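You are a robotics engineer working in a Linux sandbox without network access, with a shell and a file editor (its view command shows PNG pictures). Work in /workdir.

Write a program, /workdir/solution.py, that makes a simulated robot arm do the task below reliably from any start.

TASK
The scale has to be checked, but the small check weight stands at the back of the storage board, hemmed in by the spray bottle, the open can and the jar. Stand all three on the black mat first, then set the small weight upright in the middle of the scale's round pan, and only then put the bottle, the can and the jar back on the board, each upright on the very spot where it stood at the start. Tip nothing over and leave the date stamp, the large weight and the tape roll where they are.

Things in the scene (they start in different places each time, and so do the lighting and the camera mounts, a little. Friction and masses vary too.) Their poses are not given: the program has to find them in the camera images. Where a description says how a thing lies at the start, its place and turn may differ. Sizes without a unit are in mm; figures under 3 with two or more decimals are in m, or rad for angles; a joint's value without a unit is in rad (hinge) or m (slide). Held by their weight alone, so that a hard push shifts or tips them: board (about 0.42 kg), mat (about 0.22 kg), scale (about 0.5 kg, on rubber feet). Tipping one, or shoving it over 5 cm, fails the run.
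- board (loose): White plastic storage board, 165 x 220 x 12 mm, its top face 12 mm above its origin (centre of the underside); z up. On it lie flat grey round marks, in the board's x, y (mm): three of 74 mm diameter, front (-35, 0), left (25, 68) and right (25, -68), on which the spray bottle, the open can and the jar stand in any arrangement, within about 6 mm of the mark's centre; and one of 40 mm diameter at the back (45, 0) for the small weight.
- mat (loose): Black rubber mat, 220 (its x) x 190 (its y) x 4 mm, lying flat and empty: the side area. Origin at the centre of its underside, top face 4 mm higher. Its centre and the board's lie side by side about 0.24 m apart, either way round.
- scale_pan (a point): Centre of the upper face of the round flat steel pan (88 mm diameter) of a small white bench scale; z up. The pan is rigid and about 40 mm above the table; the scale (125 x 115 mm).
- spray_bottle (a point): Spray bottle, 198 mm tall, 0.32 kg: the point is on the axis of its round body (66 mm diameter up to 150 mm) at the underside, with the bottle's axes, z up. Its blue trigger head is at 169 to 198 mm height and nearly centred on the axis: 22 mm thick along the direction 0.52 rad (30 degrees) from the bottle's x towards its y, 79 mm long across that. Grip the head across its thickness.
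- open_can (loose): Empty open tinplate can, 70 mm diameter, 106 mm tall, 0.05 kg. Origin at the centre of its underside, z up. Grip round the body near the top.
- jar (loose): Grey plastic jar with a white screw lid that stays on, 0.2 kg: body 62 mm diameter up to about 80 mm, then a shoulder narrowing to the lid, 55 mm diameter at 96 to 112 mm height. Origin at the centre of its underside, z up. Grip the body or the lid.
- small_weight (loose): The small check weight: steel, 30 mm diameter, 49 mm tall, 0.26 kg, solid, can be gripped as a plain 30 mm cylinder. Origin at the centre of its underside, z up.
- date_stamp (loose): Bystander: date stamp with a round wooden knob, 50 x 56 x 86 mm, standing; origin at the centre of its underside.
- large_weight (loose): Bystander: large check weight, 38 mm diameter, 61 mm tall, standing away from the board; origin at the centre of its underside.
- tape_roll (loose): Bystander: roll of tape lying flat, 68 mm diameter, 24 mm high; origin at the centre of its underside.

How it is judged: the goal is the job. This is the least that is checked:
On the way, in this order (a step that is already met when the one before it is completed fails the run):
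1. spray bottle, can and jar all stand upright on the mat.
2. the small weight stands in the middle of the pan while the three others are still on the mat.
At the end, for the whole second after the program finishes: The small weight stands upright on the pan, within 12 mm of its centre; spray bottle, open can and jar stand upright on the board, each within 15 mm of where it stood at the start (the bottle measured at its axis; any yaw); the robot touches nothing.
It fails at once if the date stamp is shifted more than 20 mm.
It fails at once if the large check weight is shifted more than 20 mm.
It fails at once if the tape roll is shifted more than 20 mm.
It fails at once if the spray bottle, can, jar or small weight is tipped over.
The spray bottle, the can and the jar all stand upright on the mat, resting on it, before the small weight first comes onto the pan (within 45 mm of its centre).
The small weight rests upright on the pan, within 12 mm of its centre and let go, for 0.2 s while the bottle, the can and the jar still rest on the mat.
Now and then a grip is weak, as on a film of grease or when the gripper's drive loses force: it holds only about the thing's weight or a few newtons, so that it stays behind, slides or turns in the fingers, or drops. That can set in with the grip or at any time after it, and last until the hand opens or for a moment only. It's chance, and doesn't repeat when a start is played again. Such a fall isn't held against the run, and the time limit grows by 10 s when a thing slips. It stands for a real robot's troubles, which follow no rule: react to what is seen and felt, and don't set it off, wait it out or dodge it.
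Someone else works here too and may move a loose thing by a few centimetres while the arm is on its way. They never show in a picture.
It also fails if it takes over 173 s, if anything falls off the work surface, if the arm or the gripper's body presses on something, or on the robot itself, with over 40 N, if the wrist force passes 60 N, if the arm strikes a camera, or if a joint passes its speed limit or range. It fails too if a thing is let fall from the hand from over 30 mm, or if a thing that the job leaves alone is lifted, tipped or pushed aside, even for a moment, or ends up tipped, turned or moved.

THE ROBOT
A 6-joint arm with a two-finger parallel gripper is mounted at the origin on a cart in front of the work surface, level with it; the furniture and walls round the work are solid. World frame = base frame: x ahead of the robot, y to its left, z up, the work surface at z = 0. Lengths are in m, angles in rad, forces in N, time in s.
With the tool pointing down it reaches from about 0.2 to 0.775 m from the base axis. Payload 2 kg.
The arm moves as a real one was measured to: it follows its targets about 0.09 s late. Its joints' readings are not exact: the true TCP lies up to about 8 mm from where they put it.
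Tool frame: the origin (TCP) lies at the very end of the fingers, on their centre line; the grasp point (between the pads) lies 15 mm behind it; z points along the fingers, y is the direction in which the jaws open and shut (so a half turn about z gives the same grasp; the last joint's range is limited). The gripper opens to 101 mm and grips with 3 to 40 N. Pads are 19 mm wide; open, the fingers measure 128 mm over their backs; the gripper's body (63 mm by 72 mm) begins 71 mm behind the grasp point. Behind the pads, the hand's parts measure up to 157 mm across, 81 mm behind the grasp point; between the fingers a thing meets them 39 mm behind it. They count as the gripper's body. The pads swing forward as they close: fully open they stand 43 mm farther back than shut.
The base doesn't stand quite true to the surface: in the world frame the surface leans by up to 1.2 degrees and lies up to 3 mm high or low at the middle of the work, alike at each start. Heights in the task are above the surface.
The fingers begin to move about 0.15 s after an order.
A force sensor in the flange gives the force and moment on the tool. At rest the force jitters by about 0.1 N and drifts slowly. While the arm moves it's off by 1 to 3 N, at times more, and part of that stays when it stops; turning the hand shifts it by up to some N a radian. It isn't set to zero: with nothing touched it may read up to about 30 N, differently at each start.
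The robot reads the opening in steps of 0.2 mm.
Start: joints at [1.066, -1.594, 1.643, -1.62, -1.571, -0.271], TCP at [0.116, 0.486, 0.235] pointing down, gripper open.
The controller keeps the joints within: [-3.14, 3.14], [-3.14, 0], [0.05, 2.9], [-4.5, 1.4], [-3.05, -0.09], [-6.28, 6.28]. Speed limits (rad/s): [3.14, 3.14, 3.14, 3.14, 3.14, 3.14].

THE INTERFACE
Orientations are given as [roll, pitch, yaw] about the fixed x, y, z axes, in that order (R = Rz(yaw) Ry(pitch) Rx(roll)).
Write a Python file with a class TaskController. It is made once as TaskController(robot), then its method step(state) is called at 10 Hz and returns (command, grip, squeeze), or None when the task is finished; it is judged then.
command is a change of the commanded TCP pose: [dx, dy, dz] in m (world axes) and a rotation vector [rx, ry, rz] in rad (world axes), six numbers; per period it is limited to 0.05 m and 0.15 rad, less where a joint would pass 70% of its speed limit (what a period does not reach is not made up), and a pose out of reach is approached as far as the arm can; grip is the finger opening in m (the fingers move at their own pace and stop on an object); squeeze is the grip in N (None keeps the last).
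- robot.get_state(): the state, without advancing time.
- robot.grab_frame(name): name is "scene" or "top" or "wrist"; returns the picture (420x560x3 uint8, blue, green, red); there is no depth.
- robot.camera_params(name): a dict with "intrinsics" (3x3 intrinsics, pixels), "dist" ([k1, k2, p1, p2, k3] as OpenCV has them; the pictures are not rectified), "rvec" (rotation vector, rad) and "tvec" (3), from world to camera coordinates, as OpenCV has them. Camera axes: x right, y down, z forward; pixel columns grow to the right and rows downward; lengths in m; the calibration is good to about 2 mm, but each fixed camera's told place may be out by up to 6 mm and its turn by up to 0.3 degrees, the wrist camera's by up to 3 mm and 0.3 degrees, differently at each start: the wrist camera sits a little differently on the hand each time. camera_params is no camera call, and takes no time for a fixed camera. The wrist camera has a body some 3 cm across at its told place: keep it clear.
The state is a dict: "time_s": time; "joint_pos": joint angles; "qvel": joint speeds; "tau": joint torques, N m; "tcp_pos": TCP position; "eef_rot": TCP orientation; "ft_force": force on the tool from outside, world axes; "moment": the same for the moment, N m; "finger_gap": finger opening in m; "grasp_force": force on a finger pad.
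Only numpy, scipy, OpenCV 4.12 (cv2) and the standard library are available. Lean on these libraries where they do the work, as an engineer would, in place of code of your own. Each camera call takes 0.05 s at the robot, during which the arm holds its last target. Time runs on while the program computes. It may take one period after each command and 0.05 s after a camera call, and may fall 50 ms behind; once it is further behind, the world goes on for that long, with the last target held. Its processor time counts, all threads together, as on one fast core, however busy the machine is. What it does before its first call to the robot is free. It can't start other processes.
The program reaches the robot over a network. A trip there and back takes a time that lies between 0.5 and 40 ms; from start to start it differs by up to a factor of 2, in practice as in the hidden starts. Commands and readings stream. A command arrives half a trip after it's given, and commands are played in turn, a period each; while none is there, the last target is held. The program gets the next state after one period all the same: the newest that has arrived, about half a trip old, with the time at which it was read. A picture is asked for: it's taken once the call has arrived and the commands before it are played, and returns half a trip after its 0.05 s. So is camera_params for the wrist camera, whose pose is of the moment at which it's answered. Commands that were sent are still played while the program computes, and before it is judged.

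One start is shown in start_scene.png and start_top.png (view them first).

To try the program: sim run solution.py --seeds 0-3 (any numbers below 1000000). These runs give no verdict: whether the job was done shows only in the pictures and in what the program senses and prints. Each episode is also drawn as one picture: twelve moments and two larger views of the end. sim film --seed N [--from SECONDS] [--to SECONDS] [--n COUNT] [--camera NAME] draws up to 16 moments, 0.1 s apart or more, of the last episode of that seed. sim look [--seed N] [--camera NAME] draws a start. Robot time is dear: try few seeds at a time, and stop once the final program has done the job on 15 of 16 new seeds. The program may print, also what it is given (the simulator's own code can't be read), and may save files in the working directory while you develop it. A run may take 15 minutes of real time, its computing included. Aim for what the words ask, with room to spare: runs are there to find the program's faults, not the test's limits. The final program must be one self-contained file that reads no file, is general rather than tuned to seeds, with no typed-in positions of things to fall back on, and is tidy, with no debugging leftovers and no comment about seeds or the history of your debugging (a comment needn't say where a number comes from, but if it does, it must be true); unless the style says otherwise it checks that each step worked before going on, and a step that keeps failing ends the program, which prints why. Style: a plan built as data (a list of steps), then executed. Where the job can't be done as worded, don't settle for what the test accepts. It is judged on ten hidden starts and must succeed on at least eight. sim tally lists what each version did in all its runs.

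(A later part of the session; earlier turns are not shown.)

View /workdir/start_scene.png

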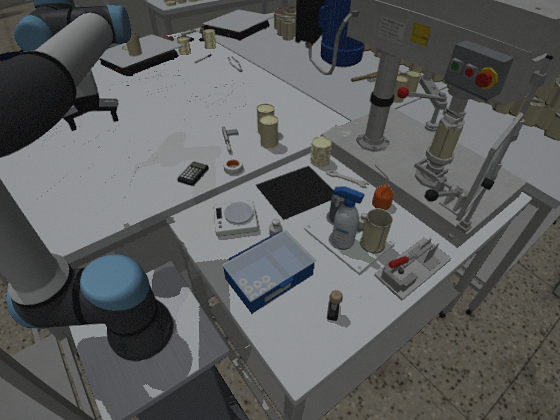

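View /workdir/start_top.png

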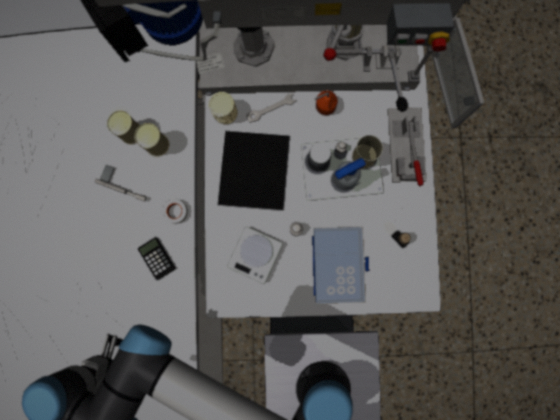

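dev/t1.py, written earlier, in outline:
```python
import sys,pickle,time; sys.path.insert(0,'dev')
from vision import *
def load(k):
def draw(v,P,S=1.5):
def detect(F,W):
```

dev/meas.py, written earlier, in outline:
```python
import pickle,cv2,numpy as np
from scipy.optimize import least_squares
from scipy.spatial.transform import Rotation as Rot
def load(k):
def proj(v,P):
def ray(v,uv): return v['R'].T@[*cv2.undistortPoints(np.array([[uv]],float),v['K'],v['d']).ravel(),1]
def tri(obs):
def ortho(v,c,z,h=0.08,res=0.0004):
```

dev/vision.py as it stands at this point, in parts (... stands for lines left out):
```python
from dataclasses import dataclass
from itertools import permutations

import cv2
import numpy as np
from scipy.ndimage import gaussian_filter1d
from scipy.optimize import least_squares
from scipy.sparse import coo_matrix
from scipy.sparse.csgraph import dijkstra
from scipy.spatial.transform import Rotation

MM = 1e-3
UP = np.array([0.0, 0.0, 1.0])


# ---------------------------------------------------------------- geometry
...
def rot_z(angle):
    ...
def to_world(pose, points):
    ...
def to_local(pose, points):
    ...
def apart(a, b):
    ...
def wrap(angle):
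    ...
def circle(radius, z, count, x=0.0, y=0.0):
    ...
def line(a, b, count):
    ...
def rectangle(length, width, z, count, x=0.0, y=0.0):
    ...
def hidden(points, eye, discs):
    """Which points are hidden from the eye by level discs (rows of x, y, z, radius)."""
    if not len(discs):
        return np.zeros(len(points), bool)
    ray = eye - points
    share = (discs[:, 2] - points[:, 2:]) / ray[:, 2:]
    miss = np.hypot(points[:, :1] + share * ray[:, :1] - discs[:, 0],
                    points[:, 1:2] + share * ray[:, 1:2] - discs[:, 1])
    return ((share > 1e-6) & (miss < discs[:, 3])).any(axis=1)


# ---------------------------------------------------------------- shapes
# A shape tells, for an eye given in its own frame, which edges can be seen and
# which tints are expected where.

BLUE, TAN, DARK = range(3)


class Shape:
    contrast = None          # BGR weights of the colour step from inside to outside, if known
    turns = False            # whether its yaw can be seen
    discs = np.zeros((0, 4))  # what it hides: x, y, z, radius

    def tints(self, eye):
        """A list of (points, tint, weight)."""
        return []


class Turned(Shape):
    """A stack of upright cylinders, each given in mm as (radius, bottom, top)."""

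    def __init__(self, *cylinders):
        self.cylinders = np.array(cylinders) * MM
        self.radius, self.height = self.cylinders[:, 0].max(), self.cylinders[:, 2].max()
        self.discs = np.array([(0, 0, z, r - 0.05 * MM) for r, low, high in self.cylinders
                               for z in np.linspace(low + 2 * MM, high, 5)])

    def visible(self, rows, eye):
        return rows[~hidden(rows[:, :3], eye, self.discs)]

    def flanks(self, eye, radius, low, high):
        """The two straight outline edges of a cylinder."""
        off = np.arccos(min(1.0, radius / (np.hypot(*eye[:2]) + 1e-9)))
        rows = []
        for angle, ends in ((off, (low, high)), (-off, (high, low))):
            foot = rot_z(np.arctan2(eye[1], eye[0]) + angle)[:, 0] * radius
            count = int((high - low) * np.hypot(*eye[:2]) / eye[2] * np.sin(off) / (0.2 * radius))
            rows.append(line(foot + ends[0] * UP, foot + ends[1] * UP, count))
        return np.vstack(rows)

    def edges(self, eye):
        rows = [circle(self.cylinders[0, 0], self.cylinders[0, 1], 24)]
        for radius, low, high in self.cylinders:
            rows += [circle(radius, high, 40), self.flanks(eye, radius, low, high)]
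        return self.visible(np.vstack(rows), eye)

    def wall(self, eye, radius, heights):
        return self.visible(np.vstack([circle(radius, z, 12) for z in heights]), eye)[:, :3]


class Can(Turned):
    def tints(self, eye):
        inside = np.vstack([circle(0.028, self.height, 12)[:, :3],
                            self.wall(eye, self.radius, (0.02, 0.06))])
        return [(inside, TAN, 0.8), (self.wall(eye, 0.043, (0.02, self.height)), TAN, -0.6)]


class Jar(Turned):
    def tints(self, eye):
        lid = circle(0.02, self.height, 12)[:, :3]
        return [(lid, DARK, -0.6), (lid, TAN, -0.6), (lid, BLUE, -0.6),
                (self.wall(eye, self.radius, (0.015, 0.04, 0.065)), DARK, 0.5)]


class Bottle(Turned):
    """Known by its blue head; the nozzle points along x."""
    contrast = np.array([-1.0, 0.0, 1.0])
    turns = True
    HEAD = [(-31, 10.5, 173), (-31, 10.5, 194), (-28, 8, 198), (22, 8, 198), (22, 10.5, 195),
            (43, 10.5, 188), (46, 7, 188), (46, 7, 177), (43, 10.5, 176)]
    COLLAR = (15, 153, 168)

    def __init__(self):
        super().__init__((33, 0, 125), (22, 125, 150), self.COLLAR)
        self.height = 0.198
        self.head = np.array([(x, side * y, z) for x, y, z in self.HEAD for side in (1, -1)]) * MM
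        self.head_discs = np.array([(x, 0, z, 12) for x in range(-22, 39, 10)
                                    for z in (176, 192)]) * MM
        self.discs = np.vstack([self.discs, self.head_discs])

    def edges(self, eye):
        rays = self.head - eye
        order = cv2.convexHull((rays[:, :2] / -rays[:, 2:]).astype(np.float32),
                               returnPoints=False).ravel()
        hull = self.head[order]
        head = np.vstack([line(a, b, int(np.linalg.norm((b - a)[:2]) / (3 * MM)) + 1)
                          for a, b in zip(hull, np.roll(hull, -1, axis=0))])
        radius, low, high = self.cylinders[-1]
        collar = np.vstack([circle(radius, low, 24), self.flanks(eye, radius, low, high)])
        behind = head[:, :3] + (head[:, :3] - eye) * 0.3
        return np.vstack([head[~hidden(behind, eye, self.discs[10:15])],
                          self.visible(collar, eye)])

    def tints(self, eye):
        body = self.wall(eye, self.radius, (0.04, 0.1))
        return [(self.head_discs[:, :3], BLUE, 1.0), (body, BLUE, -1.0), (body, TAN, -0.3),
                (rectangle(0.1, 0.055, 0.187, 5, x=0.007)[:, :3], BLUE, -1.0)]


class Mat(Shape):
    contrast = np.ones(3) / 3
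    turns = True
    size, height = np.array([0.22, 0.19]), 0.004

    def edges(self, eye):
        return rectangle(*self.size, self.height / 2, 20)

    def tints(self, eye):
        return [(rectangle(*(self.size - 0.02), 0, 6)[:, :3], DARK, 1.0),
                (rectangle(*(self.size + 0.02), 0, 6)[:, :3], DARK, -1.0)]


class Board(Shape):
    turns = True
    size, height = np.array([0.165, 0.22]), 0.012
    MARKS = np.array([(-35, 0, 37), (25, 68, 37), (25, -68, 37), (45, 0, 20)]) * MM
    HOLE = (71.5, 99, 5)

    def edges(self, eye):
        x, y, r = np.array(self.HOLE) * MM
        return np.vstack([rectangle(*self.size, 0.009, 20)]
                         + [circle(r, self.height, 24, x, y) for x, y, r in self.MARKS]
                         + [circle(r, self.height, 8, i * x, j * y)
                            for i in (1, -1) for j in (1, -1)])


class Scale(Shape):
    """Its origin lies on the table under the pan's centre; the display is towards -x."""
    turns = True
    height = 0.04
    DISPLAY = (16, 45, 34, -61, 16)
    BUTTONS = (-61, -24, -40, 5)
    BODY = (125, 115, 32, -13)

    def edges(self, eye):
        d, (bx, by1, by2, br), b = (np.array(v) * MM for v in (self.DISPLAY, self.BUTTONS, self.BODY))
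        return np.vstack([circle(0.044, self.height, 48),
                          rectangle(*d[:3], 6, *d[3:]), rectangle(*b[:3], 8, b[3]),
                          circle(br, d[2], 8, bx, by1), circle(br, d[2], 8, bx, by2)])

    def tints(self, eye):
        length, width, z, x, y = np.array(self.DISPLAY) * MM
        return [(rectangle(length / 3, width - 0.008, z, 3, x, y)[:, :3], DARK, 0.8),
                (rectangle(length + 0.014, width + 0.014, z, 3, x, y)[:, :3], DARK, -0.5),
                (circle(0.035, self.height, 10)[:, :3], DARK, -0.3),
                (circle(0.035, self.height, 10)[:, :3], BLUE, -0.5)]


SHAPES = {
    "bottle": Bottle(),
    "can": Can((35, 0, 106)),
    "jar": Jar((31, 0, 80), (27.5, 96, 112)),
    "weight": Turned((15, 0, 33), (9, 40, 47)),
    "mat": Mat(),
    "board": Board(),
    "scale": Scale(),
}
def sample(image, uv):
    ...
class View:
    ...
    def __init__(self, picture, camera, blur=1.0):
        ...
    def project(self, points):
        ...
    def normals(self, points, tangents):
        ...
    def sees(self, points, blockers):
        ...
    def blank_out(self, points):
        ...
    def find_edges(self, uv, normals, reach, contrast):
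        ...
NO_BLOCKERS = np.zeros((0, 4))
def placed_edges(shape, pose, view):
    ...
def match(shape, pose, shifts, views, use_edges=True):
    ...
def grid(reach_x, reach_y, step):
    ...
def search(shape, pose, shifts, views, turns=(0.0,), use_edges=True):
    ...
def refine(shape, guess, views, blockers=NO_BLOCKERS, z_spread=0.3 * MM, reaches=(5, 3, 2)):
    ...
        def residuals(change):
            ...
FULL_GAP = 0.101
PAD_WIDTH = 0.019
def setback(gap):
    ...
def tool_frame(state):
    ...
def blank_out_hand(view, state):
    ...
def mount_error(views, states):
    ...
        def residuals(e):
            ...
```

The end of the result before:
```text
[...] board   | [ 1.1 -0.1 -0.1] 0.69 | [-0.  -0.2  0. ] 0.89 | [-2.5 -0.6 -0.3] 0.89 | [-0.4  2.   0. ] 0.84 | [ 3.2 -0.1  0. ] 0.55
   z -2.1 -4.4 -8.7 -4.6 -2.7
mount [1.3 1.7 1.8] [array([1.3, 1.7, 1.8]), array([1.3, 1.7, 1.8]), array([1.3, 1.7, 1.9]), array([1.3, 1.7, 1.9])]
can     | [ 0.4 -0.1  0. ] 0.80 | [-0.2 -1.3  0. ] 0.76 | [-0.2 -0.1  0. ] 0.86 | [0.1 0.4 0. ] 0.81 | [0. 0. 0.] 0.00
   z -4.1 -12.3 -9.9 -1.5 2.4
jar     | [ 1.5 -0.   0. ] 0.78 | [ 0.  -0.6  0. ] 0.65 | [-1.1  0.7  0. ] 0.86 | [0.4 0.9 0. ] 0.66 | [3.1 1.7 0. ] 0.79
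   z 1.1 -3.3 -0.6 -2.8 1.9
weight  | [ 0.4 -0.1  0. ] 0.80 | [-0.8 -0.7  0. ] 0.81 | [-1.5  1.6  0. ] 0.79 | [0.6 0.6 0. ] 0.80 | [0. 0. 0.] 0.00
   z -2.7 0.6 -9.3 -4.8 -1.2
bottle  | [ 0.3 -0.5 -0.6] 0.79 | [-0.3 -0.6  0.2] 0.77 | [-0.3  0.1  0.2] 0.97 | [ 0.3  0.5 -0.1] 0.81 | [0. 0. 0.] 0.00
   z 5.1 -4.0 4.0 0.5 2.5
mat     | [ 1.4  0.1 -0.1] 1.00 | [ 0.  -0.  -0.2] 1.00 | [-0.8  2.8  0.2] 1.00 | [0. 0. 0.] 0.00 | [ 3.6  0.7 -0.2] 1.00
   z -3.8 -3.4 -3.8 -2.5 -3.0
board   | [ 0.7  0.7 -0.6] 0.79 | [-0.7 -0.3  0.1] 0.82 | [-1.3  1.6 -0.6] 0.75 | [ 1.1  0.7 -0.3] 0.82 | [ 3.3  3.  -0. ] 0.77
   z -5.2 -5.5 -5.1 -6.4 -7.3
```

```bash
cd /workdir; cat > dev/t3.py <<'E'
import sys,copy; sys.path.insert(0,'dev')
from t1 import *
import vision
np.set_printoptions(precision=2,suppress=True,linewidth=170)
PP=pickle.load(open('dev/P.pkl','rb'))
names=['mat','board','can','jar','weight','bottle','scale']
out=[]
for k in range(3):
    F,W=load(k);P=PP[k];W=W[:7]
    sts=[x['st'] for x in pickle.load(open(f'dev/sv{k}.pkl','rb'))[0] if x['name']=='wrist']
    def views(x):
        o=[]
        for v,st in zip(W,sts):
            p,T=tool_frame(st);w=copy.copy(v)
            A=Rotation.from_rotvec(np.radians([x[2],x[3],x[4]])).as_matrix()   # hand tilt/yaw error in world
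            B=T@Rotation.from_rotvec(np.radians([x[5],x[6],0])).as_matrix()@T.T
            w.eye=p+A@(v.eye-p+T@[x[0]*MM,x[1]*MM,0]); w.R=v.R@(A@B).T
            w.K=v.K.copy();w.K[[0,1],[0,1]]*=1+x[7]/100
            o.append(w)
        return o
    x=np.zeros(8+4*7+2)
    for it in range(4):
        V=views(x);terms=[]
        def pose(x,j): return P[names[j]]+x[8+4*j:12+4*j]*[MM,MM,MM,.01]
        for j,n in enumerate(names):
            bl=np.vstack([np.c_[to_world(P[m],SHAPES[m].discs[:,:3]),SHAPES[m].discs[:,3]] for m in('can','jar','bottle','weight') if m!=n])
            for i,v in enumerate(V):
                ps=pose(x,j);pts,t=placed_edges(SHAPES[n],ps,v);kp=v.sees(pts,bl)
                if kp.sum()<8: continue
                pts=pts[kp];nr=v.normals(pts,t[kp]);uv=v.project(pts);off,w=v.find_edges(uv,nr,(6,4,3,2)[it],SHAPES[n].contrast)
                terms.append((j,i,to_local(ps,pts),uv+off[:,None]*nr,nr,w))
        def res(x):
            V=views(x);T=Rotation.from_rotvec(np.radians([x[-2],x[-1],0])).as_matrix()
            return np.concatenate([((V[i].project(L@(T@rot_z(pose(x,j)[3])).T+pose(x,j)[:3])-u)*nr).sum(1)*w for j,i,L,u,nr,w in terms]+[x*.02])
        r=least_squares(res,x,loss='soft_l1',f_scale=.4,max_nfev=15);x=r.x
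    print('mount xy',x[:2],'hand rot',x[2:5],'cam rot',x[5:7],'f%',x[7],'lean',x[-2:],'med',np.median(np.abs(r.fun)))
    for j,n in enumerate(names): print('  ',n,pose(x,j)*[1e3,1e3,1e3,57.3])
    out.append((views(x),{n:pose(x,j) for j,n in enumerate(names)}))
pickle.dump(out,open('dev/B.pkl','wb'))
o=[]
for V,P in out:
  row=[]
  for n,i,h in (('bottle',3,80),('bottle',4,80),('can',3,60),('jar',5,60),('weight',3,30)):
    v=V[i];S=190/h;im=draw(v,{n:P[n]},S);u=v.project(P[n][:3]+UP*SHAPES[n].height*.8)
    row.append(cv2.getRectSubPix(im,(380,380),tuple(u*S)))
  o.append(np.hstack(row))
cv2.imwrite('dev/m.png',np.vstack(o))
E
OMP_NUM_THREADS=1 python3 dev/t3.py
```

View /workdir/dev/m.png

```text
mount [-1.07  0.08  3.37] [array([-1.05,  0.06,  3.39]), array([-1.02,  0.08,  3.23]), array([-1.11,  0.09,  3.43]), array([-1.17,  0.07,  3.47])]
mount xy [-3.39 -0.13] hand rot [-1.   -0.53  0.85] cam rot [-0.16  0.58] f% 0.6666744504810898 lean [-0.72  0.08] med 0.39178626808170325
   mat [567.18 194.62 -11.79  -4.6 ]
   board [573.13 -60.54  -2.28  -3.65]
   can [ 591.65 -130.93   10.16    2.38]
   jar [541.15 -57.14  10.06  -0.63]
   weight [524.07  16.89   4.25   0.05]
   bottle [599.07  -0.4    7.77  82.93]
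   scale [ 405.67 -251.27   -3.39   15.37]
mount [-0.49  2.54  3.21] [array([-0.47,  2.53,  3.15]), array([ 4.16, -1.11, -4.56]), array([-0.54,  2.55,  3.26]), array([-0.55,  2.55,  3.23])]
mount xy [ 0.28 -0.76] hand rot [-0.95 -0.18  0.83] cam rot [-0.22  0.31] f% 0.8578368653609842 lean [-0.6   0.33] med 0.35982978127902054
   mat [605.4  -65.56  -4.03  -1.4 ]
   board [605.7  189.55  -9.74  -5.57]
   can [622.32 119.93   1.59  17.45]
   jar [572.44 193.37   3.14  -0.13]
   weight [654.35 178.9   -1.08   2.  ]
   bottle [634.48 251.59  -0.91  26.24]
   scale [349.53 227.49  -8.53  24.33]
mount [1.29 1.71 1.84] [array([1.31, 1.7 , 1.78]), array([1.35, 1.72, 1.78]), array([1.27, 1.72, 1.86]), array([1.27, 1.71, 1.92])]
mount xy [-0.72 -0.88] hand rot [-0.75 -0.35  0.71] cam rot [-0.28  0.09] f% 0.3658113120279309 lean [-0.66  0.33] med 0.3646221621295955
   mat [617.22 -54.38  -2.36   4.62]
   board [618.84 192.12  -7.95  -1.22]
   can [643.7  257.38   2.72  12.57]
   jar [643.91 121.09   6.06  12.76]
   weight [663.86 188.4   -0.22   2.88]
   bottle [578.89 190.2    4.08  47.83]
   scale [ 353.32 -254.22   -6.31    6.96]
```

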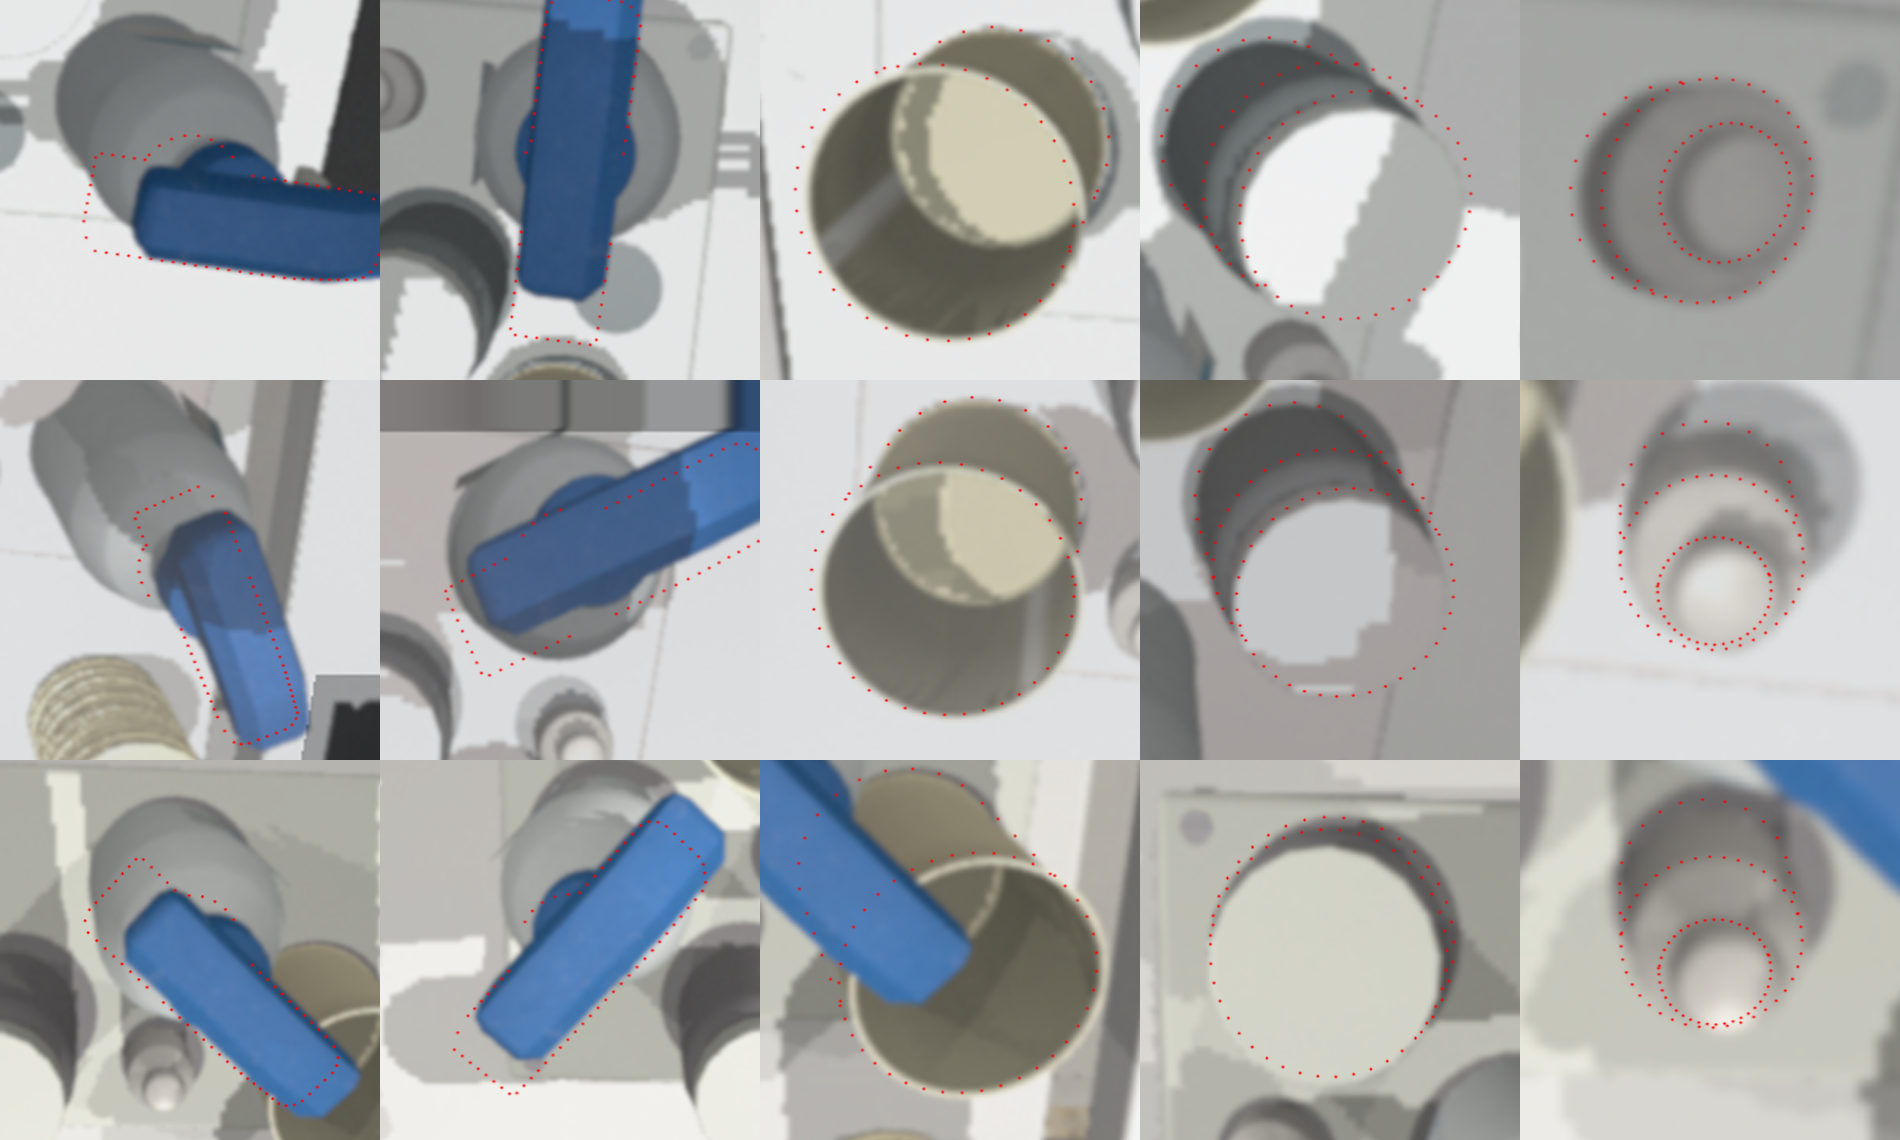

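```bash
cd /workdir; cat > dev/m2.py <<'E'
import sys; sys.path.insert(0,'dev')
from meas import *
V=load(0)
print('handle front',1000*tri([(V['v3'],(25,95)),(V['v1'],(238,312))]))
print('handle back',1000*tri([(V['v3'],(55,168)),(V['v1'],(240,350))]))
print('ball',1000*tri([(V['v2'],(15,349)),(load(1)['v2'],(14,350))]) if 0 else '')
print('box corner',1000*tri([(V['v0'],(131,208)),(V['v1'],(501,201))]))
d=pickle.load(open('dev/sv0.pkl','rb'))[0]
for n in('scenet0','topt0'):
    im=V[n]['im'];g=cv2.blur(im.max(2),(7,7)).astype(float)
    c=(428,176) if n[0]=='s' else (395,100)
    w=g[c[1]-25:c[1]+25,c[0]-25:c[0]+25];j,i=np.unravel_index(w.argmin(),w.shape);V[n]['b']=(c[0]-25+i,c[1]-25+j)
print('ball',1000*tri([(V[n],V[n]['b']) for n in('scenet0','topt0')]+[(V['v2'],(15,349))]))
E
python3 dev/m2.py
python3 - <<'E'
s=open('/workdir/dev/vision.py').read()
s=s.replace('Can((35, 0, 106))','Can((34.5, 0, 106))').replace('Jar((31, 0, 80), (27.5, 96, 112))','Jar((31, 0, 80), (27, 96, 112))').replace('(15, 0, 33), (9, 40, 47)','(15, 0, 33), (8.5, 40, 47)')
open('/workdir/dev/vision.py','w').write(s)
E
cat > dev/control.py <<'E'


# ---------------------------------------------------------------- grips and clearance
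# Things and hand parts are upright columns, as rows of (x, y, z, radius): z is the
# top of an obstacle and the bottom of whatever moves.

@dataclass(frozen=True)
class Grip:
    width: float      # of the thing between the pads
    opening: float    # of the jaws on the way in and out
    tips: float       # height of the closed fingertips above the thing's underside
    top: float        # height of the thing
    squeeze: float

    @property
    def tcp(self):
        """Height of the TCP above the thing's underside."""
        return self.tips - setback(self.width)


GRIPS = {
    "bottle": Grip(0.022, 0.056, 0.175, 0.198, 40.0),
    "can": Grip(0.070, 0.092, 0.086, 0.106, 20.0),
    "jar": Grip(0.055, 0.080, 0.097, 0.112, 35.0),
    "weight": Grip(0.030, 0.056, 0.019, 0.049, 35.0),
}
ITEMS = ("bottle", "can", "jar")

HOME_YAW = np.pi           # wrist camera on the robot's side of the hand
CARRY_CLEARANCE = 0.032    # over the board: a thing that slips leaves the fingers before it drags
CLUTTER_HEIGHT = 0.11      # what may stand on the table away from the board and the mat
OVER_MARGIN = 0.014
SIDE_MARGIN = 0.007
CELL = 0.004


def columns(name, pose):
    rows = [(0, 0, GRIPS[name].top, SHAPES[name].radius)]
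    if name == "bottle":
        rows += [(x, 0, GRIPS[name].top, 0.013) for x in (-0.022, 0.025, 0.037)]
    rows = np.array(rows)
    return np.c_[to_world(pose, rows[:, :3]), rows[:, 3]]


def obstacles(poses, without):
    return np.vstack([columns(n, poses[n]) for n in GRIPS if n != without])


def hand_columns(name, pose, yaw, gap):
    """The hand's parts when it is at the gripping place of a thing."""
    tip, half = setback(GRIPS[name].width), gap / 2
    rows = np.array([(0, side * y, z, r) for side in (1, -1) for y, z, r in (
        (half + 0.006, tip, 0.012), (half + 0.009, tip + 0.026, 0.021), (0.012, 0.086, 0.038))]
        + [(0, 0, 0.17, 0.06), (0.083, 0.016, 0.15, 0.026)])
    tcp = np.array([pose[0], pose[1], pose[2] + GRIPS[name].tcp, yaw])
    return np.c_[to_world(tcp, rows[:, :3]), rows[:, 3]]


def clearance(movers, fixed):
    gaps = np.linalg.norm(movers[:, None, :2] - fixed[:, :2], axis=2) - movers[:, 3:] - fixed[:, 3]
    return gaps[movers[:, 2:3] < fixed[:, 2] + OVER_MARGIN / 2].min(initial=1.0)


def depth_in_work_area(poses, xy):
    """How far points lie inside the area spanned by the board and the mat, which is known to be free."""
    corners = np.vstack([to_world(poses[n], [(i * SHAPES[n].size[0] / 2, j * SHAPES[n].size[1] / 2, 0)
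                                             for i in (1, -1) for j in (1, -1)]) for n in ("board", "mat")])
    faces = ConvexHull(corners[:, :2]).equations
    return -(xy @ faces[:, :2].T + faces[:, 2]).max(axis=-1)


def choose_yaw(name, poses, goal):
    """The hand's yaw with the most room both at the thing and at its goal, and that room."""
    if name == "bottle":
        turns = wrap(poses[name][3] + np.array([0, np.pi]) - HOME_YAW)
        turns = turns[np.abs(turns) < 1.9]
    else:
        turns = np.linspace(-1.7, 1.7, 35)
    fixed, options = obstacles(poses, name), []
    for turn in turns:
        hands = [hand_columns(name, at, HOME_YAW + turn, GRIPS[name].opening) for at in (poses[name], goal)]
        room = min(clearance(hand, fixed) for hand in hands)
        low = np.vstack([hand[:4] for hand in hands]) if name in ("can", "jar") else hands[0][:1]
        overhang = max(0.0, (low[:, 3] - depth_in_work_area(poses, low[:, :2])).max() - 0.03)
        options.append((min(room, 0.025) - 0.3 * overhang - 0.003 * abs(turn), HOME_YAW + turn, room))
    return max(options)[1:]


def plan_route(name, poses, goal, yaw):
    """The lowest free way for a held thing: its underside's height, and the points (n x 2)."""
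    start, fixed = poses[name], obstacles(poses, name)
    own = columns(name, start)[:1]
    own[:, 2] = start[2]
    movers = np.vstack([own, hand_columns(name, start, yaw, GRIPS[name].width)]) - (*start[:3], 0)
    ends = np.array([start[:2], goal[:2]])
    corner = ends.min(axis=0) - 0.14
    count = ((ends.max(axis=0) + 0.14 - corner) / CELL).astype(int)
    xy = corner + CELL * np.stack(np.indices(count), axis=-1)
    first, last = (tuple(np.round((end - corner) / CELL).astype(int)) for end in ends)

    # Every limit holds up to some height, and has a map of the room it leaves.
    limits = [(o[2] - m[2] + OVER_MARGIN, np.linalg.norm(xy + m[:2] - o[:2], axis=-1) - m[3] - o[3])
              for m in movers for o in fixed if o[2] - m[2] > 0.02]
    off_area = depth_in_work_area(poses, xy) - own[0, 3] + 0.018
    limits.append((poses["board"][2] + CLUTTER_HEIGHT, off_area))
    limits.append((np.inf, 0.755 - np.linalg.norm(xy, axis=-1)))
    lowest = max(poses["board"][2] + SHAPES["board"].height, start[2], goal[2]) + CARRY_CLEARANCE
    if min(off_area[first], off_area[last]) < -0.02:
        lowest = max(lowest, poses["board"][2] + CLUTTER_HEIGHT)

    for height in sorted({lowest, *(top for top, _ in limits if lowest < top < np.inf)}):
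        active = [room for top, room in limits if top > height]
        free = np.all([room >= min(SIDE_MARGIN, room[first], room[last]) for room in active], axis=0)
        regions = label(free, np.ones((3, 3)))[0]
        if regions[first] == regions[last]:
            break
    cost = 1 + 8 * np.clip(1 - np.min(active, axis=0) / 0.035, 0, 1) ** 2 + 1000 * ~free
    return height, np.vstack([ends[0], corner + CELL * cheapest_path(cost, first, last)[1:-1], ends[1]])


def cheapest_path(cost, first, last):
    index = np.arange(cost.size).reshape(cost.shape)
    inner, sources, targets, weights = index[2:-2, 2:-2].ravel(), [], [], []
    for di, dj in ((0, 1), (1, 0), (1, 1), (1, -1), (1, 2), (2, 1), (1, -2), (2, -1)):
        other = inner + di * cost.shape[1] + dj
        sources.append(inner)
        targets.append(other)
        weights.append(np.hypot(di, dj) * (cost.flat[inner] + cost.flat[other]))
    graph = coo_matrix((np.concatenate(weights), (np.concatenate(sources), np.concatenate(targets))),
                       shape=(cost.size, cost.size))
    before = dijkstra(graph, directed=False, indices=index[last], return_predecessors=True)[1]
    path = [index[first]]
    while path[-1] != index[last]:
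        path.append(before[path[-1]])
    return np.transpose(np.unravel_index(path, cost.shape))


# ---------------------------------------------------------------- the plan

@dataclass
class Put:
    """Stand a thing on a support, at a spot given in the support's frame."""
    thing: str
    support: str
    spot: np.ndarray
    tolerance: float

    def goal(self, poses):
        place = to_world(poses[self.support], (*self.spot, SHAPES[self.support].height))
        return np.append(place, poses[self.thing][3])

    def miss(self, poses):
        return apart(poses[self.thing], self.goal(poses))


@dataclass
class Check:
    """Look again at the results of earlier steps, and repeat those that no longer hold."""
    puts: list


def clearing_cost(puts, poses, bound):
    """The risk of taking things to the mat in this order: tight grips and high routes count."""
    poses, cost = dict(poses), 0.0
    for put in puts:
        goal = put.goal(poses)
        yaw, room = choose_yaw(put.thing, poses, goal)
        cost += 20 * max(0.0, 0.018 - room) + 5 * (room < 0.006)
        if cost >= bound:
            break
        height, route = plan_route(put.thing, poses, goal, yaw)
        cost += 3 * (height - goal[2]) + 0.2 * np.linalg.norm(np.diff(route, axis=0), axis=1).sum()
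        poses[put.thing] = goal
    return cost


def make_plan(poses, homes):
    near = np.sign(to_local(poses["mat"], poses["board"][:3])[1])
    far_back, far_front = np.array([0.058, -0.046 * near]), np.array([-0.063, -0.046 * near])
    near_middle, near_back = np.array([0.0, 0.05 * near]), np.array([0.04, 0.05 * near])
    clear, least = None, np.inf
    for order in permutations(ITEMS):
        spots = {0: (far_back, far_front, near_middle), 1: (far_front, far_back, near_middle),
                 2: (far_back, far_front, near_middle)}[order.index("bottle")]
        puts = [Put(name, "mat", spot, 0.011) for name, spot in zip(order, spots)]
        cost = clearing_cost(puts, poses, least)
        if cost < least:
            clear, least = puts, cost
    weigh = Put("weight", "scale", np.zeros(2), 0.006)
    restore = [Put(put.thing, "board", homes[put.thing], 0.007) for put in reversed(clear)]
    return [*clear, Check(clear), weigh, *restore, Check([weigh, *restore])]


# ---------------------------------------------------------------- the arm

PERIOD = 0.1


class Setback(Exception):
    """An attempt went wrong in a way that another attempt may put right."""


class Failure(Exception):
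    """The job cannot go on."""


class Arm:
    """Motions of the downward pointing hand, as generators of one command per period."""

    def __init__(self, state):
        self.state = state
        self.target = np.array([*state["tcp_pos"], state["eef_rot"][2]])
        self.gap, self.squeeze = FULL_GAP, 20.0
        self.forces = deque([np.asarray(state["ft_force"])], maxlen=3)

    def update(self, state):
        self.state = state
        self.forces.append(np.asarray(state["ft_force"]))

    @property
    def force(self):
        return np.mean(self.forces, axis=0)

    def command(self, target):
        change, self.target = target - self.target, np.array(target)
        return [*change[:3], 0.0, 0.0, change[3]], self.gap, self.squeeze

    def wait(self, periods, stop=lambda: False):
        for _ in range(periods):
            yield self.command(self.target)
            if stop():
                return True
        return False

    def settle(self):
        """Wait for the arm to come to rest, and note if it fell short of its target."""
        yield from self.wait(2)
        yield from self.wait(8, lambda: np.abs(self.state["qvel"]).max() < 0.006)
        if np.linalg.norm(self.state["tcp_pos"] - self.target[:3]) > 3 * MM:
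            self.target[:3] = self.state["tcp_pos"]

    def follow(self, points, speed, yaw=None, stop=lambda: False, ramp=4):
        """Run through the points with smoothed corners and ends. True if it was stopped early."""
        path = np.vstack([self.target[:3], points])
        along = np.r_[0, np.cumsum(np.linalg.norm(np.diff(path, axis=0), axis=1) + 1e-9)]
        turn = 0.0 if yaw is None else yaw - self.target[3]
        count = int(np.ceil(max(along[-1] / speed, abs(turn) / 1.2) / PERIOD))
        share = np.r_[np.zeros(ramp - 1), np.arange(1, count + 1) / count, np.ones(ramp - 1)]
        samples = [np.interp(share * along[-1], along, axis) for axis in path.T]
        samples.append(self.target[3] + share * turn)
        for target in np.transpose([np.convolve(s, np.ones(ramp) / ramp, "valid") for s in samples]):
            yield self.command(target)
            if stop():
                return True
        return False

    def go(self, point, speed, yaw=None, limit=15.0, ramp=4):
        """A straight move that backs away upwards if the hand meets something."""
        rest = self.force
        if (yield from self.follow([point], speed, yaw, ramp=ramp,
                                   stop=lambda: np.linalg.norm(self.forces[-1] - rest) > limit)):
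            yield self.command(np.array([*(self.state["tcp_pos"] + 5 * MM * UP), self.target[3]]))
            raise Setback("the hand met something")

    def go_to_height(self, z, speed, **options):
        yield from self.go((*self.target[:2], z), speed, **options)

    def open_to(self, gap):
        self.gap = gap
        yield from self.wait(15, lambda: abs(self.state["finger_gap"] - gap) < 4 * MM)

    def feel_down(self, lowest, stop):
        """Creep down until the held thing is borne from below, then take the pressure off."""
        rest = self.force[2]
        while self.target[2] > lowest and not stop():
            yield self.command(self.target - (0, 0, 0.8 * MM, 0))
            if self.forces[-1][2] - rest > 2.5:
                yield self.command(np.array([*self.target[:2], self.state["tcp_pos"][2], self.target[3]]))
                yield from self.wait(2)
                if self.forces[-1][2] - rest > 1.0:
                    return


# ---------------------------------------------------------------- the job

ATTEMPTS = 5
CONFIRMED = 0.45    # share of a shape's edges that must be found to believe a sighting


class TaskController:
    def __init__(self, robot):
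        self.robot = robot
        self.arm = Arm(robot.get_state())
        self.mount = np.zeros(3)
        self.poses, self.homes, self.done = {}, {}, {}
        self.touched = set()
        self.job = self.run()

    def step(self, state):
        self.arm.update(state)
        try:
            return next(self.job, None)
        except (Failure, Setback) as reason:
            self.report(f"giving up: {reason}")
            return None

    def report(self, text):
        print(f"{self.arm.state['time_s']:6.1f} s  {text}")

    def run(self):
        yield from self.survey()
        for step in make_plan(self.poses, self.homes):
            yield from self.put(step) if isinstance(step, Put) else self.check(step)
        yield from self.rise()
        self.report("job done")

    # ---- seeing

    def picture(self, camera):
        image = self.robot.grab_frame(camera)
        return View(image, self.robot.camera_params(camera), 1.5 if camera == "wrist" else 1.0)

    def correct(self, view, state):
        view.eye = view.eye + tool_frame(state)[1] @ self.mount
        blank_out_hand(view, state)
        return view

    def look(self):
        yield from self.arm.settle()
        return self.correct(self.picture("wrist"), self.arm.state)

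    def blockers(self, name):
        """What the other things hide."""
        return np.vstack([NO_BLOCKERS] + [
            np.c_[to_world(self.poses[n], SHAPES[n].discs[:, :3]), SHAPES[n].discs[:, 3]]
            for n in GRIPS if n != name and n in self.poses])

    def first_sight(self):
        """Rough poses of the larger things, from the fixed cameras."""
        views = [self.picture("top"), self.picture("scene")]
        ahead = np.array([0.55, 0.0, 0.0, 0.0])
        mat = search(SHAPES["mat"], ahead, grid(0.2, 0.32, 0.008), views[:1], use_edges=False)[0]
        mat = search(SHAPES["mat"], mat, grid(0.021, 0.021, 0.003), views, np.arange(-0.35, 0.36, 0.05))[0]
        seen = {"mat": mat}
        beside = np.vstack([grid(0.12, 0.132, 0.004) + (0, y, SHAPES["board"].height) for y in (0.24, -0.24)])
        seen["bottle"] = search(SHAPES["bottle"], mat, beside[::3], views, np.arange(8) * np.pi / 4, False)[0]
        seen["bottle"] = search(SHAPES["bottle"], seen["bottle"], grid(0.016, 0.016, 0.002), views,
                                np.arange(16) * np.pi / 8)[0]
        beside = beside[beside[:, 1] * (seen["bottle"][1] - mat[1]) > 0]
        for name in ("can", "jar"):
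            seen[name] = search(SHAPES[name], mat, self.vacant(name, mat, beside, seen), views)[0]
        sides = [search(SHAPES["scale"], np.array([0.42, y, 0, 0]), grid(0.16, 0.162, 0.006), views,
                        np.arange(-0.6, 0.61, 0.3)) for y in (0.16, -0.16)]
        seen["scale"] = max(sides, key=lambda found: found[1])[0]
        return seen

    @staticmethod
    def vacant(name, pose, shifts, poses):
        """The shifts that would not put a thing inside another."""
        for other in GRIPS.keys() & poses.keys() - {name}:
            least = SHAPES[name].radius + SHAPES[other].radius - 0.008
            shifts = shifts[np.linalg.norm(pose[:2] + shifts[:, :2] - poses[other][:2], axis=1) > least]
        return shifts

    def locate(self, name, guess, views, reach, turn=0.0, z_spread=0.3 * MM):
        """Search round a guess and fit. Gives the pose and the share of edges confirmed."""
        shape, pose = SHAPES[name], guess
        shifts = grid(reach, reach, 0.002 if not shape.turns or reach < 0.03 else 0.003)
        if name in GRIPS and reach > 0.02:
            shifts = self.vacant(name, guess, shifts, self.poses)
        if name == "bottle":
            pose = search(shape, pose, shifts, views, np.arange(-turn, turn + 0.01, np.pi / 6), False)[0]
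            pose = search(shape, pose, grid(0.014, 0.014, 0.002), views,
                          np.add.outer((0, np.pi) if turn > 1 else 0, np.arange(-0.3, 0.31, 0.1)).ravel())[0]
        else:
            pose = search(shape, pose, shifts, views, np.linspace(-turn, turn, 2 * round(turn / 0.07) + 1))[0]
        return refine(shape, pose, views, self.blockers(name), z_spread)

    def survey(self):
        """Find everything with the wrist camera and note where the three items belong."""
        first = self.first_sight()
        between = np.mean([first[name][:2] for name in ITEMS], axis=0)
        across = np.sign(between[1] - first["mat"][1]) * np.array([0.0, 0.05])
        stops = {"scale": first["scale"][:2] + (0.01, 0), "mat": first["mat"][:2],
                 "near": between - across - (0.03, 0), "far": between + across + (0.01, 0)}
        views, states = {}, {}
        for stop, xy in stops.items():
            yield from self.arm.go((*xy, 0.28), 0.4, HOME_YAW, limit=25.0)
            yield from self.arm.settle()
            views[stop], states[stop] = self.picture("wrist"), self.arm.state
        self.mount = np.median([mount_error([views[s]], [states[s]]) for s in ("scale", "near", "far")], axis=0)
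        for stop in stops:
            self.correct(views[stop], states[stop])

        def find(name, guess, seen_from, reach, turn=0.0):
            self.poses[name], support = self.locate(name, guess, [views[s] for s in seen_from], reach, turn, 0.01)
            self.report(f"{name} at {np.round(self.poses[name], 3)}, edges confirmed {support:.2f}")
            if support < 0.25 and name != "weight":
                raise Failure(f"the {name} was not found")

        on_board = ("mat", "near", "far")
        find("mat", first["mat"], ["mat"], 0.05, 0.14)
        find("scale", first["scale"] + (0, 0, self.poses["mat"][2], 0), ["scale"], 0.05, 0.28)
        middle = np.array([*between, self.poses["mat"][2] + SHAPES["board"].height, 0.0])
        find("bottle", first["bottle"], on_board, 0.06, np.pi / 2)
        find("can", middle, on_board[1:], 0.13)
        find("jar", middle, on_board[1:], 0.13)
        middle[:2] = np.mean([self.poses[name][:2] for name in ITEMS], axis=0)
        find("board", middle - (0, 0, SHAPES["board"].height, 0), on_board[1:], 0.028, 0.28)
        middle[:2] = self.poses["board"][:2]
        find("weight", middle, on_board[1:], 0.11)
        level = np.median([self.poses[name][2] for name in GRIPS] + [self.poses["board"][2] + SHAPES["board"].height])
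        for name in GRIPS:
            self.poses[name][2] = level
        self.poses["board"][2] = level - SHAPES["board"].height

        drift = np.median([self.poses[name][:3] - first[name][:3] for name in first], axis=0)
        for name in ITEMS:
            now, then = (to_local(self.poses["board"], p)[:2] for p in (self.poses[name][:3], first[name][:3] + drift))
            off_mark = [np.linalg.norm(Board.MARKS[:3, :2] - p, axis=1).min() for p in (now, then)]
            moved = apart(now, then) > 0.013 and off_mark[0] > max(0.011, off_mark[1])
            self.homes[name] = then if moved else now
            if moved:
                self.report(f"the {name} has been moved {apart(now, then) / MM:.0f} mm since the start")

    def in_view(self, name, view):
        points = placed_edges(SHAPES[name], self.poses[name], view)[0]
        return view.sees(points, self.blockers(name)).mean()

    def track(self, name, view, wanted=True):
        """Follow a thing or a support that may have been moved. False if it is not confirmed.

        A small change is taken over only for a wanted thing, which is seen from straight above.
        """
        old, shape = self.poses[name], SHAPES[name]
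        pose, support = self.locate(name, old, [view], 0.008)
        if support < 0.7:
            other, backing = self.locate(name, old, [view], 0.07 if name in GRIPS else 0.051,
                                         np.pi / 2 if name == "bottle" else 0.21 * shape.turns)
            score = [match(shape, p, np.zeros((1, 3)), [view])[0] for p in (pose, other)]
            if backing > max(support + 0.1, CONFIRMED if wanted else 0.6) and score[1] > score[0]:
                pose, support = other, backing
        if support < CONFIRMED:
            return False
        moved = apart(pose, old) > 0.009
        if moved:
            self.report(f"the {name} stands {apart(pose, old) / MM:.0f} mm from where it was expected")
        if moved or wanted:
            self.poses[name] = np.array([pose[0], pose[1], old[2], pose[3]])
        return True

    def track_others(self, view, without):
        for name in ("mat", "board", *GRIPS):
            if name not in without and self.in_view(name, view) > (0.6 if name in GRIPS else 0.4):
                self.track(name, view, wanted=False)

    def search_for(self, name):
        """Find a thing that is not where it was, from two sides, whatever it now stands on."""
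        around, views = self.poses[name], []
        for side in (-0.04, 0.04):
            yield from self.hover(around[:2] + (0, side), HOME_YAW, 0.04)
            views.append((yield from self.look()))
        table = self.poses["board"][2]
        levels = (0.0, 0.012, 0.04, 0.055, 0.07) if name == "weight" else (0.006,)
        found = [self.locate(name, np.array([*around[:2], table + z, around[3]]), views, 0.12,
                             np.pi / 2 * SHAPES[name].turns, 0.01) for z in levels]
        pose, support = max(found, key=lambda f: f[1] + match(SHAPES[name], f[0], np.zeros((1, 3)), views)[0])
        if support < 0.35:
            raise Failure(f"the {name} is nowhere to be seen standing upright")
        self.poses[name] = pose
        self.report(f"found the {name} at {np.round(pose, 3)}, edges confirmed {support:.2f}")

    def in_hand(self, name, view):
        """Where the held thing appears to be, relative to the TCP."""
        self.poses[name][:3] = self.arm.state["tcp_pos"] - GRIPS[name].tcp * UP
        pose, support = refine(SHAPES[name], self.poses[name], [view], reaches=(8, 5, 3, 2))
        return pose[:2] - self.arm.state["tcp_pos"][:2], support

    # ---- moving

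    def travel_height(self):
        return self.poses["board"][2] + SHAPES["board"].height + GRIPS["bottle"].top + 0.03

    def rise(self):
        if self.arm.target[2] < self.travel_height() - MM:
            yield from self.arm.go_to_height(self.travel_height(), 0.3, ramp=3)

    def hover(self, xy, yaw, higher=0.0):
        yield from self.rise()
        xy = xy * min(1.0, 0.76 / np.linalg.norm(xy))
        yield from self.arm.go((*xy, self.travel_height() + higher), 0.35, yaw, limit=25.0)

    def check(self, step):
        for _ in range(ATTEMPTS):
            wrong = []
            for support in dict.fromkeys(put.support for put in step.puts):
                yield from self.hover(self.poses[support][:2], HOME_YAW, 0.04 * (support != "scale"))
                view = yield from self.look()
                self.track(support, view, wanted=support == "scale")
                for put in (put for put in step.puts if put.support == support):
                    seen = self.track(put.thing, view, wanted=support == "scale")
                    if not seen or put.miss(self.poses) > put.tolerance + 2 * MM:
                        wrong.append(put)
            repeated = False
            for put in wrong:
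                repeated |= yield from self.put(put)
            if not repeated:
                self.report("checked: " + ", ".join(f"{p.thing} on the {p.support}" for p in step.puts))
                return
        raise Failure("things do not stay where they were put")

    def put(self, step):
        """Carry out a Put until it is seen to hold. True if the thing had to be moved."""
        name, handled = step.thing, False
        for _ in range(ATTEMPTS):
            try:
                yield from self.approach(step)
                if self.done.get(name) is not step or step.miss(self.poses) > step.tolerance:
                    handled = True
                    yield from self.transfer(step)
                if step.miss(self.poses) <= step.tolerance:
                    self.report(f"{name} on the {step.support}, {step.miss(self.poses) / MM:.1f} mm off its spot")
                    return handled
                self.report(f"the {name} is {step.miss(self.poses) / MM:.0f} mm off its spot")
            except Setback as reason:
                self.report(f"{name}: {reason}")
                yield from self.arm.open_to(GRIPS[name].opening)
        raise Failure(f"the {name} could not be put on the {step.support}")

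    def approach(self, step):
        """Bring the open hand just over the thing, as seen from there."""
        name, grip = step.thing, GRIPS[step.thing]
        self.arm.gap = grip.opening
        for _ in range(ATTEMPTS):
            yaw = choose_yaw(name, self.poses, step.goal(self.poses))[0]
            yield from self.hover(self.poses[name][:2], yaw)
            view = yield from self.look()
            if not self.track(name, view):
                yield from self.search_for(name)
                continue
            self.track_others(view, [name])
            for other, earlier in list(self.done.items()):
                room = clearance(np.array([[*step.goal(self.poses)[:3], SHAPES[name].radius]]),
                                 columns(other, self.poses[other])[:1])
                if other != name and room < 4 * MM and earlier.miss(self.poses) > earlier.tolerance:
                    yield from self.put(earlier)
                    self.arm.gap = grip.opening
            if apart(self.poses[name], self.arm.target) > 0.012:
                continue
            yaw, room = choose_yaw(name, self.poses, step.goal(self.poses))
            if room < 0:
                raise Failure(f"there is no room for the hand at the {name}")
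            if abs(yaw - self.arm.target[3]) > 0.15:
                yield from self.hover(self.poses[name][:2], yaw)
            yield from self.arm.go(self.poses[name][:3] + (grip.top + 0.014) * UP, 0.25, yaw, ramp=3)
            view = yield from self.look()
            if self.track(name, view) and apart(self.poses[name], self.arm.target) < 0.008:
                self.note_home(name)
                return
        raise Failure(f"the {name} could not be seen well enough to grip it")

    def note_home(self, name):
        """The close look at an untouched item gives its home more exactly than the survey."""
        if name in self.homes and name not in self.touched:
            spot = to_local(self.poses["board"], self.poses[name][:3])[:2]
            if apart(spot, self.homes[name]) < 0.009:
                self.homes[name][:] = spot
        self.touched.add(name)

    def transfer(self, step):
        """Grip the thing under the hand, carry it to its goal, let go and look at the result."""
        name, grip, arm = step.thing, GRIPS[step.thing], self.arm
        start = self.poses[name].copy()
        yaw = arm.target[3] + (wrap(2 * (start[3] - arm.target[3])) / 2 if name == "bottle" else 0)
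        yield from arm.go(start[:3] + (grip.top + 0.008) * UP, 0.05, yaw, ramp=2)
        yield from arm.go_to_height(start[2] + grip.tcp, 0.07, limit=10.0, ramp=3)
        # The jaws are told to close only a little further than the thing's width,
        # so that they do not swing down on it if it slips out.
        arm.gap, arm.squeeze = grip.width - 0.007, grip.squeeze
        yield from arm.wait(14, lambda: arm.state["grasp_force"] > 0.7 * grip.squeeze)
        yield from arm.wait(1)
        width = arm.state["finger_gap"]
        if abs(width - grip.width) > 0.005:
            raise Setback(f"the jaws closed to {width / MM:.0f} mm")

        def lost():
            return arm.state["finger_gap"] < grip.width - 0.005

        def slipped(view):
            now, support = self.in_hand(name, view)
            return apart(now, held) > 1.6 * MM or support < 0.5 * backing

        def must_hold():
            if lost():
                self.poses[name][:] = (*arm.state["tcp_pos"][:2], self.surface(arm.state["tcp_pos"]), start[3])
                raise Setback("it slipped out of the fingers")

        held, backing = self.in_hand(name, self.correct(self.picture("wrist"), arm.state))
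        self.poses[name] = start.copy()
        height, route = plan_route(name, self.poses, step.goal(self.poses), yaw)
        yield from arm.follow([(*start[:2], start[2] + grip.tcp + CARRY_CLEARANCE)], 0.08, stop=lost, ramp=3)
        view = yield from self.look()
        must_hold()
        if slipped(view):
            yield from self.set_down(name, start, lost, sure=False)
            raise Setback("it slid in the fingers")

        level = height + grip.tcp
        if level > arm.target[2] + 8 * MM:
            yield from arm.follow([(*arm.target[:2], level)], 0.15, stop=lost, ramp=3)
            must_hold()
        yield from arm.follow(np.c_[route, np.full(len(route), level)], 0.15, stop=lost, ramp=3)
        must_hold()
        goal = step.goal(self.poses)
        view = yield from self.look()
        must_hold()
        sure = not slipped(view)
        self.track(step.support, view, wanted=step.support == "scale")
        goal = step.goal(self.poses)
        if name == "weight":
            goal[:2] -= np.clip(held, -2 * MM, 2 * MM)
        if apart(goal, arm.target) > 0.5 * MM:
            yield from arm.follow([(*goal[:2], level)], 0.08, stop=lost, ramp=2)
        yield from self.set_down(name, goal, lost, sure)
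        self.done[name] = step

        yield from arm.go_to_height(goal[2] + grip.top + 0.014, 0.12, ramp=3)
        view = yield from self.look()
        if not self.track(name, view):
            raise Setback("it is not seen standing where it was put")
        self.track(step.support, view, wanted=step.support == "scale")

    def set_down(self, name, place, lost, sure):
        """Lower the held thing until it stands, and let go. If it has slid, it may touch early."""
        arm, grip = self.arm, GRIPS[name]
        expected = place[2] + grip.tcp
        early = 0.008 if sure else grip.top - grip.tips + 0.005
        if arm.target[2] > expected + early:
            rest = arm.force[2]
            yield from arm.follow([(*place[:2], expected + early)], 0.08, ramp=3,
                                  stop=lambda: lost() or arm.forces[-1][2] - rest > 6.0)
        yield from arm.wait(3, lost)
        yield from arm.feel_down(expected - 0.009, lost)
        self.poses[name] = place.copy()
        yield from arm.open_to(grip.opening)

    def surface(self, point):
        """Height of the board, the mat or else the table under a point."""
        for name in ("board", "mat"):
            if (np.abs(to_local(self.poses[name], point)[:2]) < SHAPES[name].size / 2).all():
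                return self.poses[name][2] + SHAPES[name].height
        return (self.poses["board"][2] + self.poses["mat"][2]) / 2
E
python3 - <<'E'
s=open('/workdir/dev/vision.py').read()
s=s.replace('from dataclasses','from collections import deque\nfrom dataclasses').replace('import gaussian_filter1d','import label').replace('from scipy.spatial.transform','from scipy.spatial import ConvexHull\nfrom scipy.spatial.transform')
open('/workdir/solution.py','w').write(s+open('/workdir/dev/control.py').read())
E
cat > dev/dbg_tail.py <<'E'


import pickle, os, time
_Base = TaskController
class _Rec:
    def __init__(s, r): s.r=r; s.frames=[]
    def get_state(s): return s.r.get_state()
    def grab_frame(s,n):
        s.im=s.r.grab_frame(n); return s.im
    def camera_params(s,n):
        c=s.r.camera_params(n); s.frames.append(dict(name=n,im=s.im,cam=c,st=s.c.arm.state,poses={k:v.copy() for k,v in s.c.poses.items()})); return c
class TaskController(_Base):
    def __init__(s, r):
        s.rec=_Rec(r); s.rec.c=s; s.log=[]; s.ev=[]; super().__init__(s.rec)
    def locate(s,name,guess,views,reach,*a,**k):
        p,q=super().locate(name,guess,views,reach,*a,**k)
        s.ev.append((len(s.rec.frames)-1,name,reach,p.copy(),q,guess.copy())); return p,q
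    def in_hand(s,name,view):
        p,q=super().in_hand(name,view); s.ev.append((len(s.rec.frames)-1,name,'hand',p@rot_z(s.arm.target[3])[:2,:2],q,None)); return p,q
    def step(s, st):
        try: c=super().step(st)
        except Exception:
            import traceback; print(traceback.format_exc()); c=None
        s.log.append((st,s.arm.target.copy(),s.arm.gap))
        if c is None:
            k=os.getpid(); f=f'/workdir/dev/rec_{int(time.time())%100000}_{k}.pkl'
            print(f,'mount',np.round(s.mount*1e3,1))
            pickle.dump(dict(frames=s.rec.frames,log=s.log,ev=s.ev,mount=s.mount,homes=s.homes),open(f,'wb'))
        return c
E
cat > dev/go.sh <<'E'
cd /workdir; cat solution.py dev/dbg_tail.py > dev/dbg.py; sim run dev/dbg.py --seeds $1
E
cat > dev/t4.py <<'E'
import sys,pickle,time; sys.path.insert(0,'.')
from solution import *
np.set_printoptions(precision=3,suppress=True)
for P in pickle.load(open('dev/P.pkl','rb')):
    t=time.process_time()
    plan=make_plan(P,{n:to_local(P['board'],P[n][:3])[:2] for n in ITEMS}); print(time.process_time()-t)
    for s in plan:
        if isinstance(s,Put):
            g=s.goal(P);y,room=choose_yaw(s.thing,P,g);h,r=plan_route(s.thing,P,g,y);print(s.thing,s.support,P[s.thing],g,round(y,2),round(room,3),round(h,3),len(r));P[s.thing]=g
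E
OMP_NUM_THREADS=1 python3 dev/t4.py
```

```text
handle front [ 540.8 -255.8  132.7]
handle back [ 607.2 -256.8  107.9]
ball 
box corner [435.4  26.1  74.5]
ball [ 739.5 -205.2  198.9]
0.232564869
bottle mat [0.6   0.012 0.006 1.441] [ 0.629  0.24  -0.004  1.441] 4.58 1.0 0.041 51
jar mat [ 0.537 -0.052  0.008  0.   ] [ 0.509  0.252 -0.004  0.   ] 2.84 0.026 0.041 51
can mat [ 0.589 -0.127  0.007  0.   ] [ 0.562  0.15  -0.004  0.   ] 4.24 0.025 0.041 55
weight scale [0.522 0.023 0.007 0.   ] [ 0.403 -0.247  0.034  0.   ] 3.14 0.043 0.107 39
can board [ 0.562  0.15  -0.004  0.   ] [ 0.589 -0.127  0.009  0.   ] 4.24 0.025 0.041 63
jar board [ 0.509  0.252 -0.004  0.   ] [ 0.537 -0.052  0.009  0.   ] 2.84 0.026 0.041 70
bottle board [ 0.629  0.24  -0.004  1.441] [0.6   0.012 0.009 1.441] 4.58 1.0 0.041 51
0.2376526630000001
can mat [0.623 0.124 0.005 0.   ] [ 0.659 -0.11   0.002  0.   ] 2.64 0.026 0.038 51
jar mat [0.575 0.198 0.006 0.   ] [ 0.538 -0.105  0.002  0.   ] 3.94 0.017 0.038 69
bottle mat [0.639 0.259 0.002 0.426] [ 0.604 -0.012  0.002  0.426] 3.57 1.0 0.038 60
weight scale [0.654 0.183 0.007 0.   ] [0.351 0.234 0.039 0.   ] 3.14 0.107 0.104 64
bottle board [ 0.604 -0.012  0.002  0.426] [0.639 0.259 0.006 0.426] 3.57 1.0 0.038 60
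jar board [ 0.538 -0.105  0.002  0.   ] [0.575 0.198 0.006 0.   ] 3.94 0.017 0.038 69
can board [ 0.659 -0.11   0.002  0.   ] [0.623 0.124 0.006 0.   ] 2.64 0.026 0.038 51
0.16164416400000003
jar mat [0.643 0.125 0.006 0.   ] [ 0.552 -0.103  0.002  0.   ] 2.24 0.025 0.038 35
bottle mat [0.584 0.199 0.002 0.817] [ 0.673 -0.094  0.002  0.817] 3.96 1.0 0.036 52
can mat [0.645 0.262 0.002 0.   ] [ 0.608 -0.003  0.002  0.   ] 1.94 0.028 0.036 60
weight scale [ 0.664  0.191 -0.001  0.   ] [ 0.35  -0.25   0.037  0.   ] 3.14 0.111 0.102 79
can board [ 0.608 -0.003  0.002  0.   ] [0.645 0.262 0.004 0.   ] 1.94 0.028 0.036 58
bottle board [ 0.673 -0.094  0.002  0.817] [0.584 0.199 0.004 0.817] 3.96 1.0 0.036 52
jar board [ 0.552 -0.103  0.002  0.   ] [0.643 0.125 0.004 0.   ] 2.24 0.025 0.036 35
```

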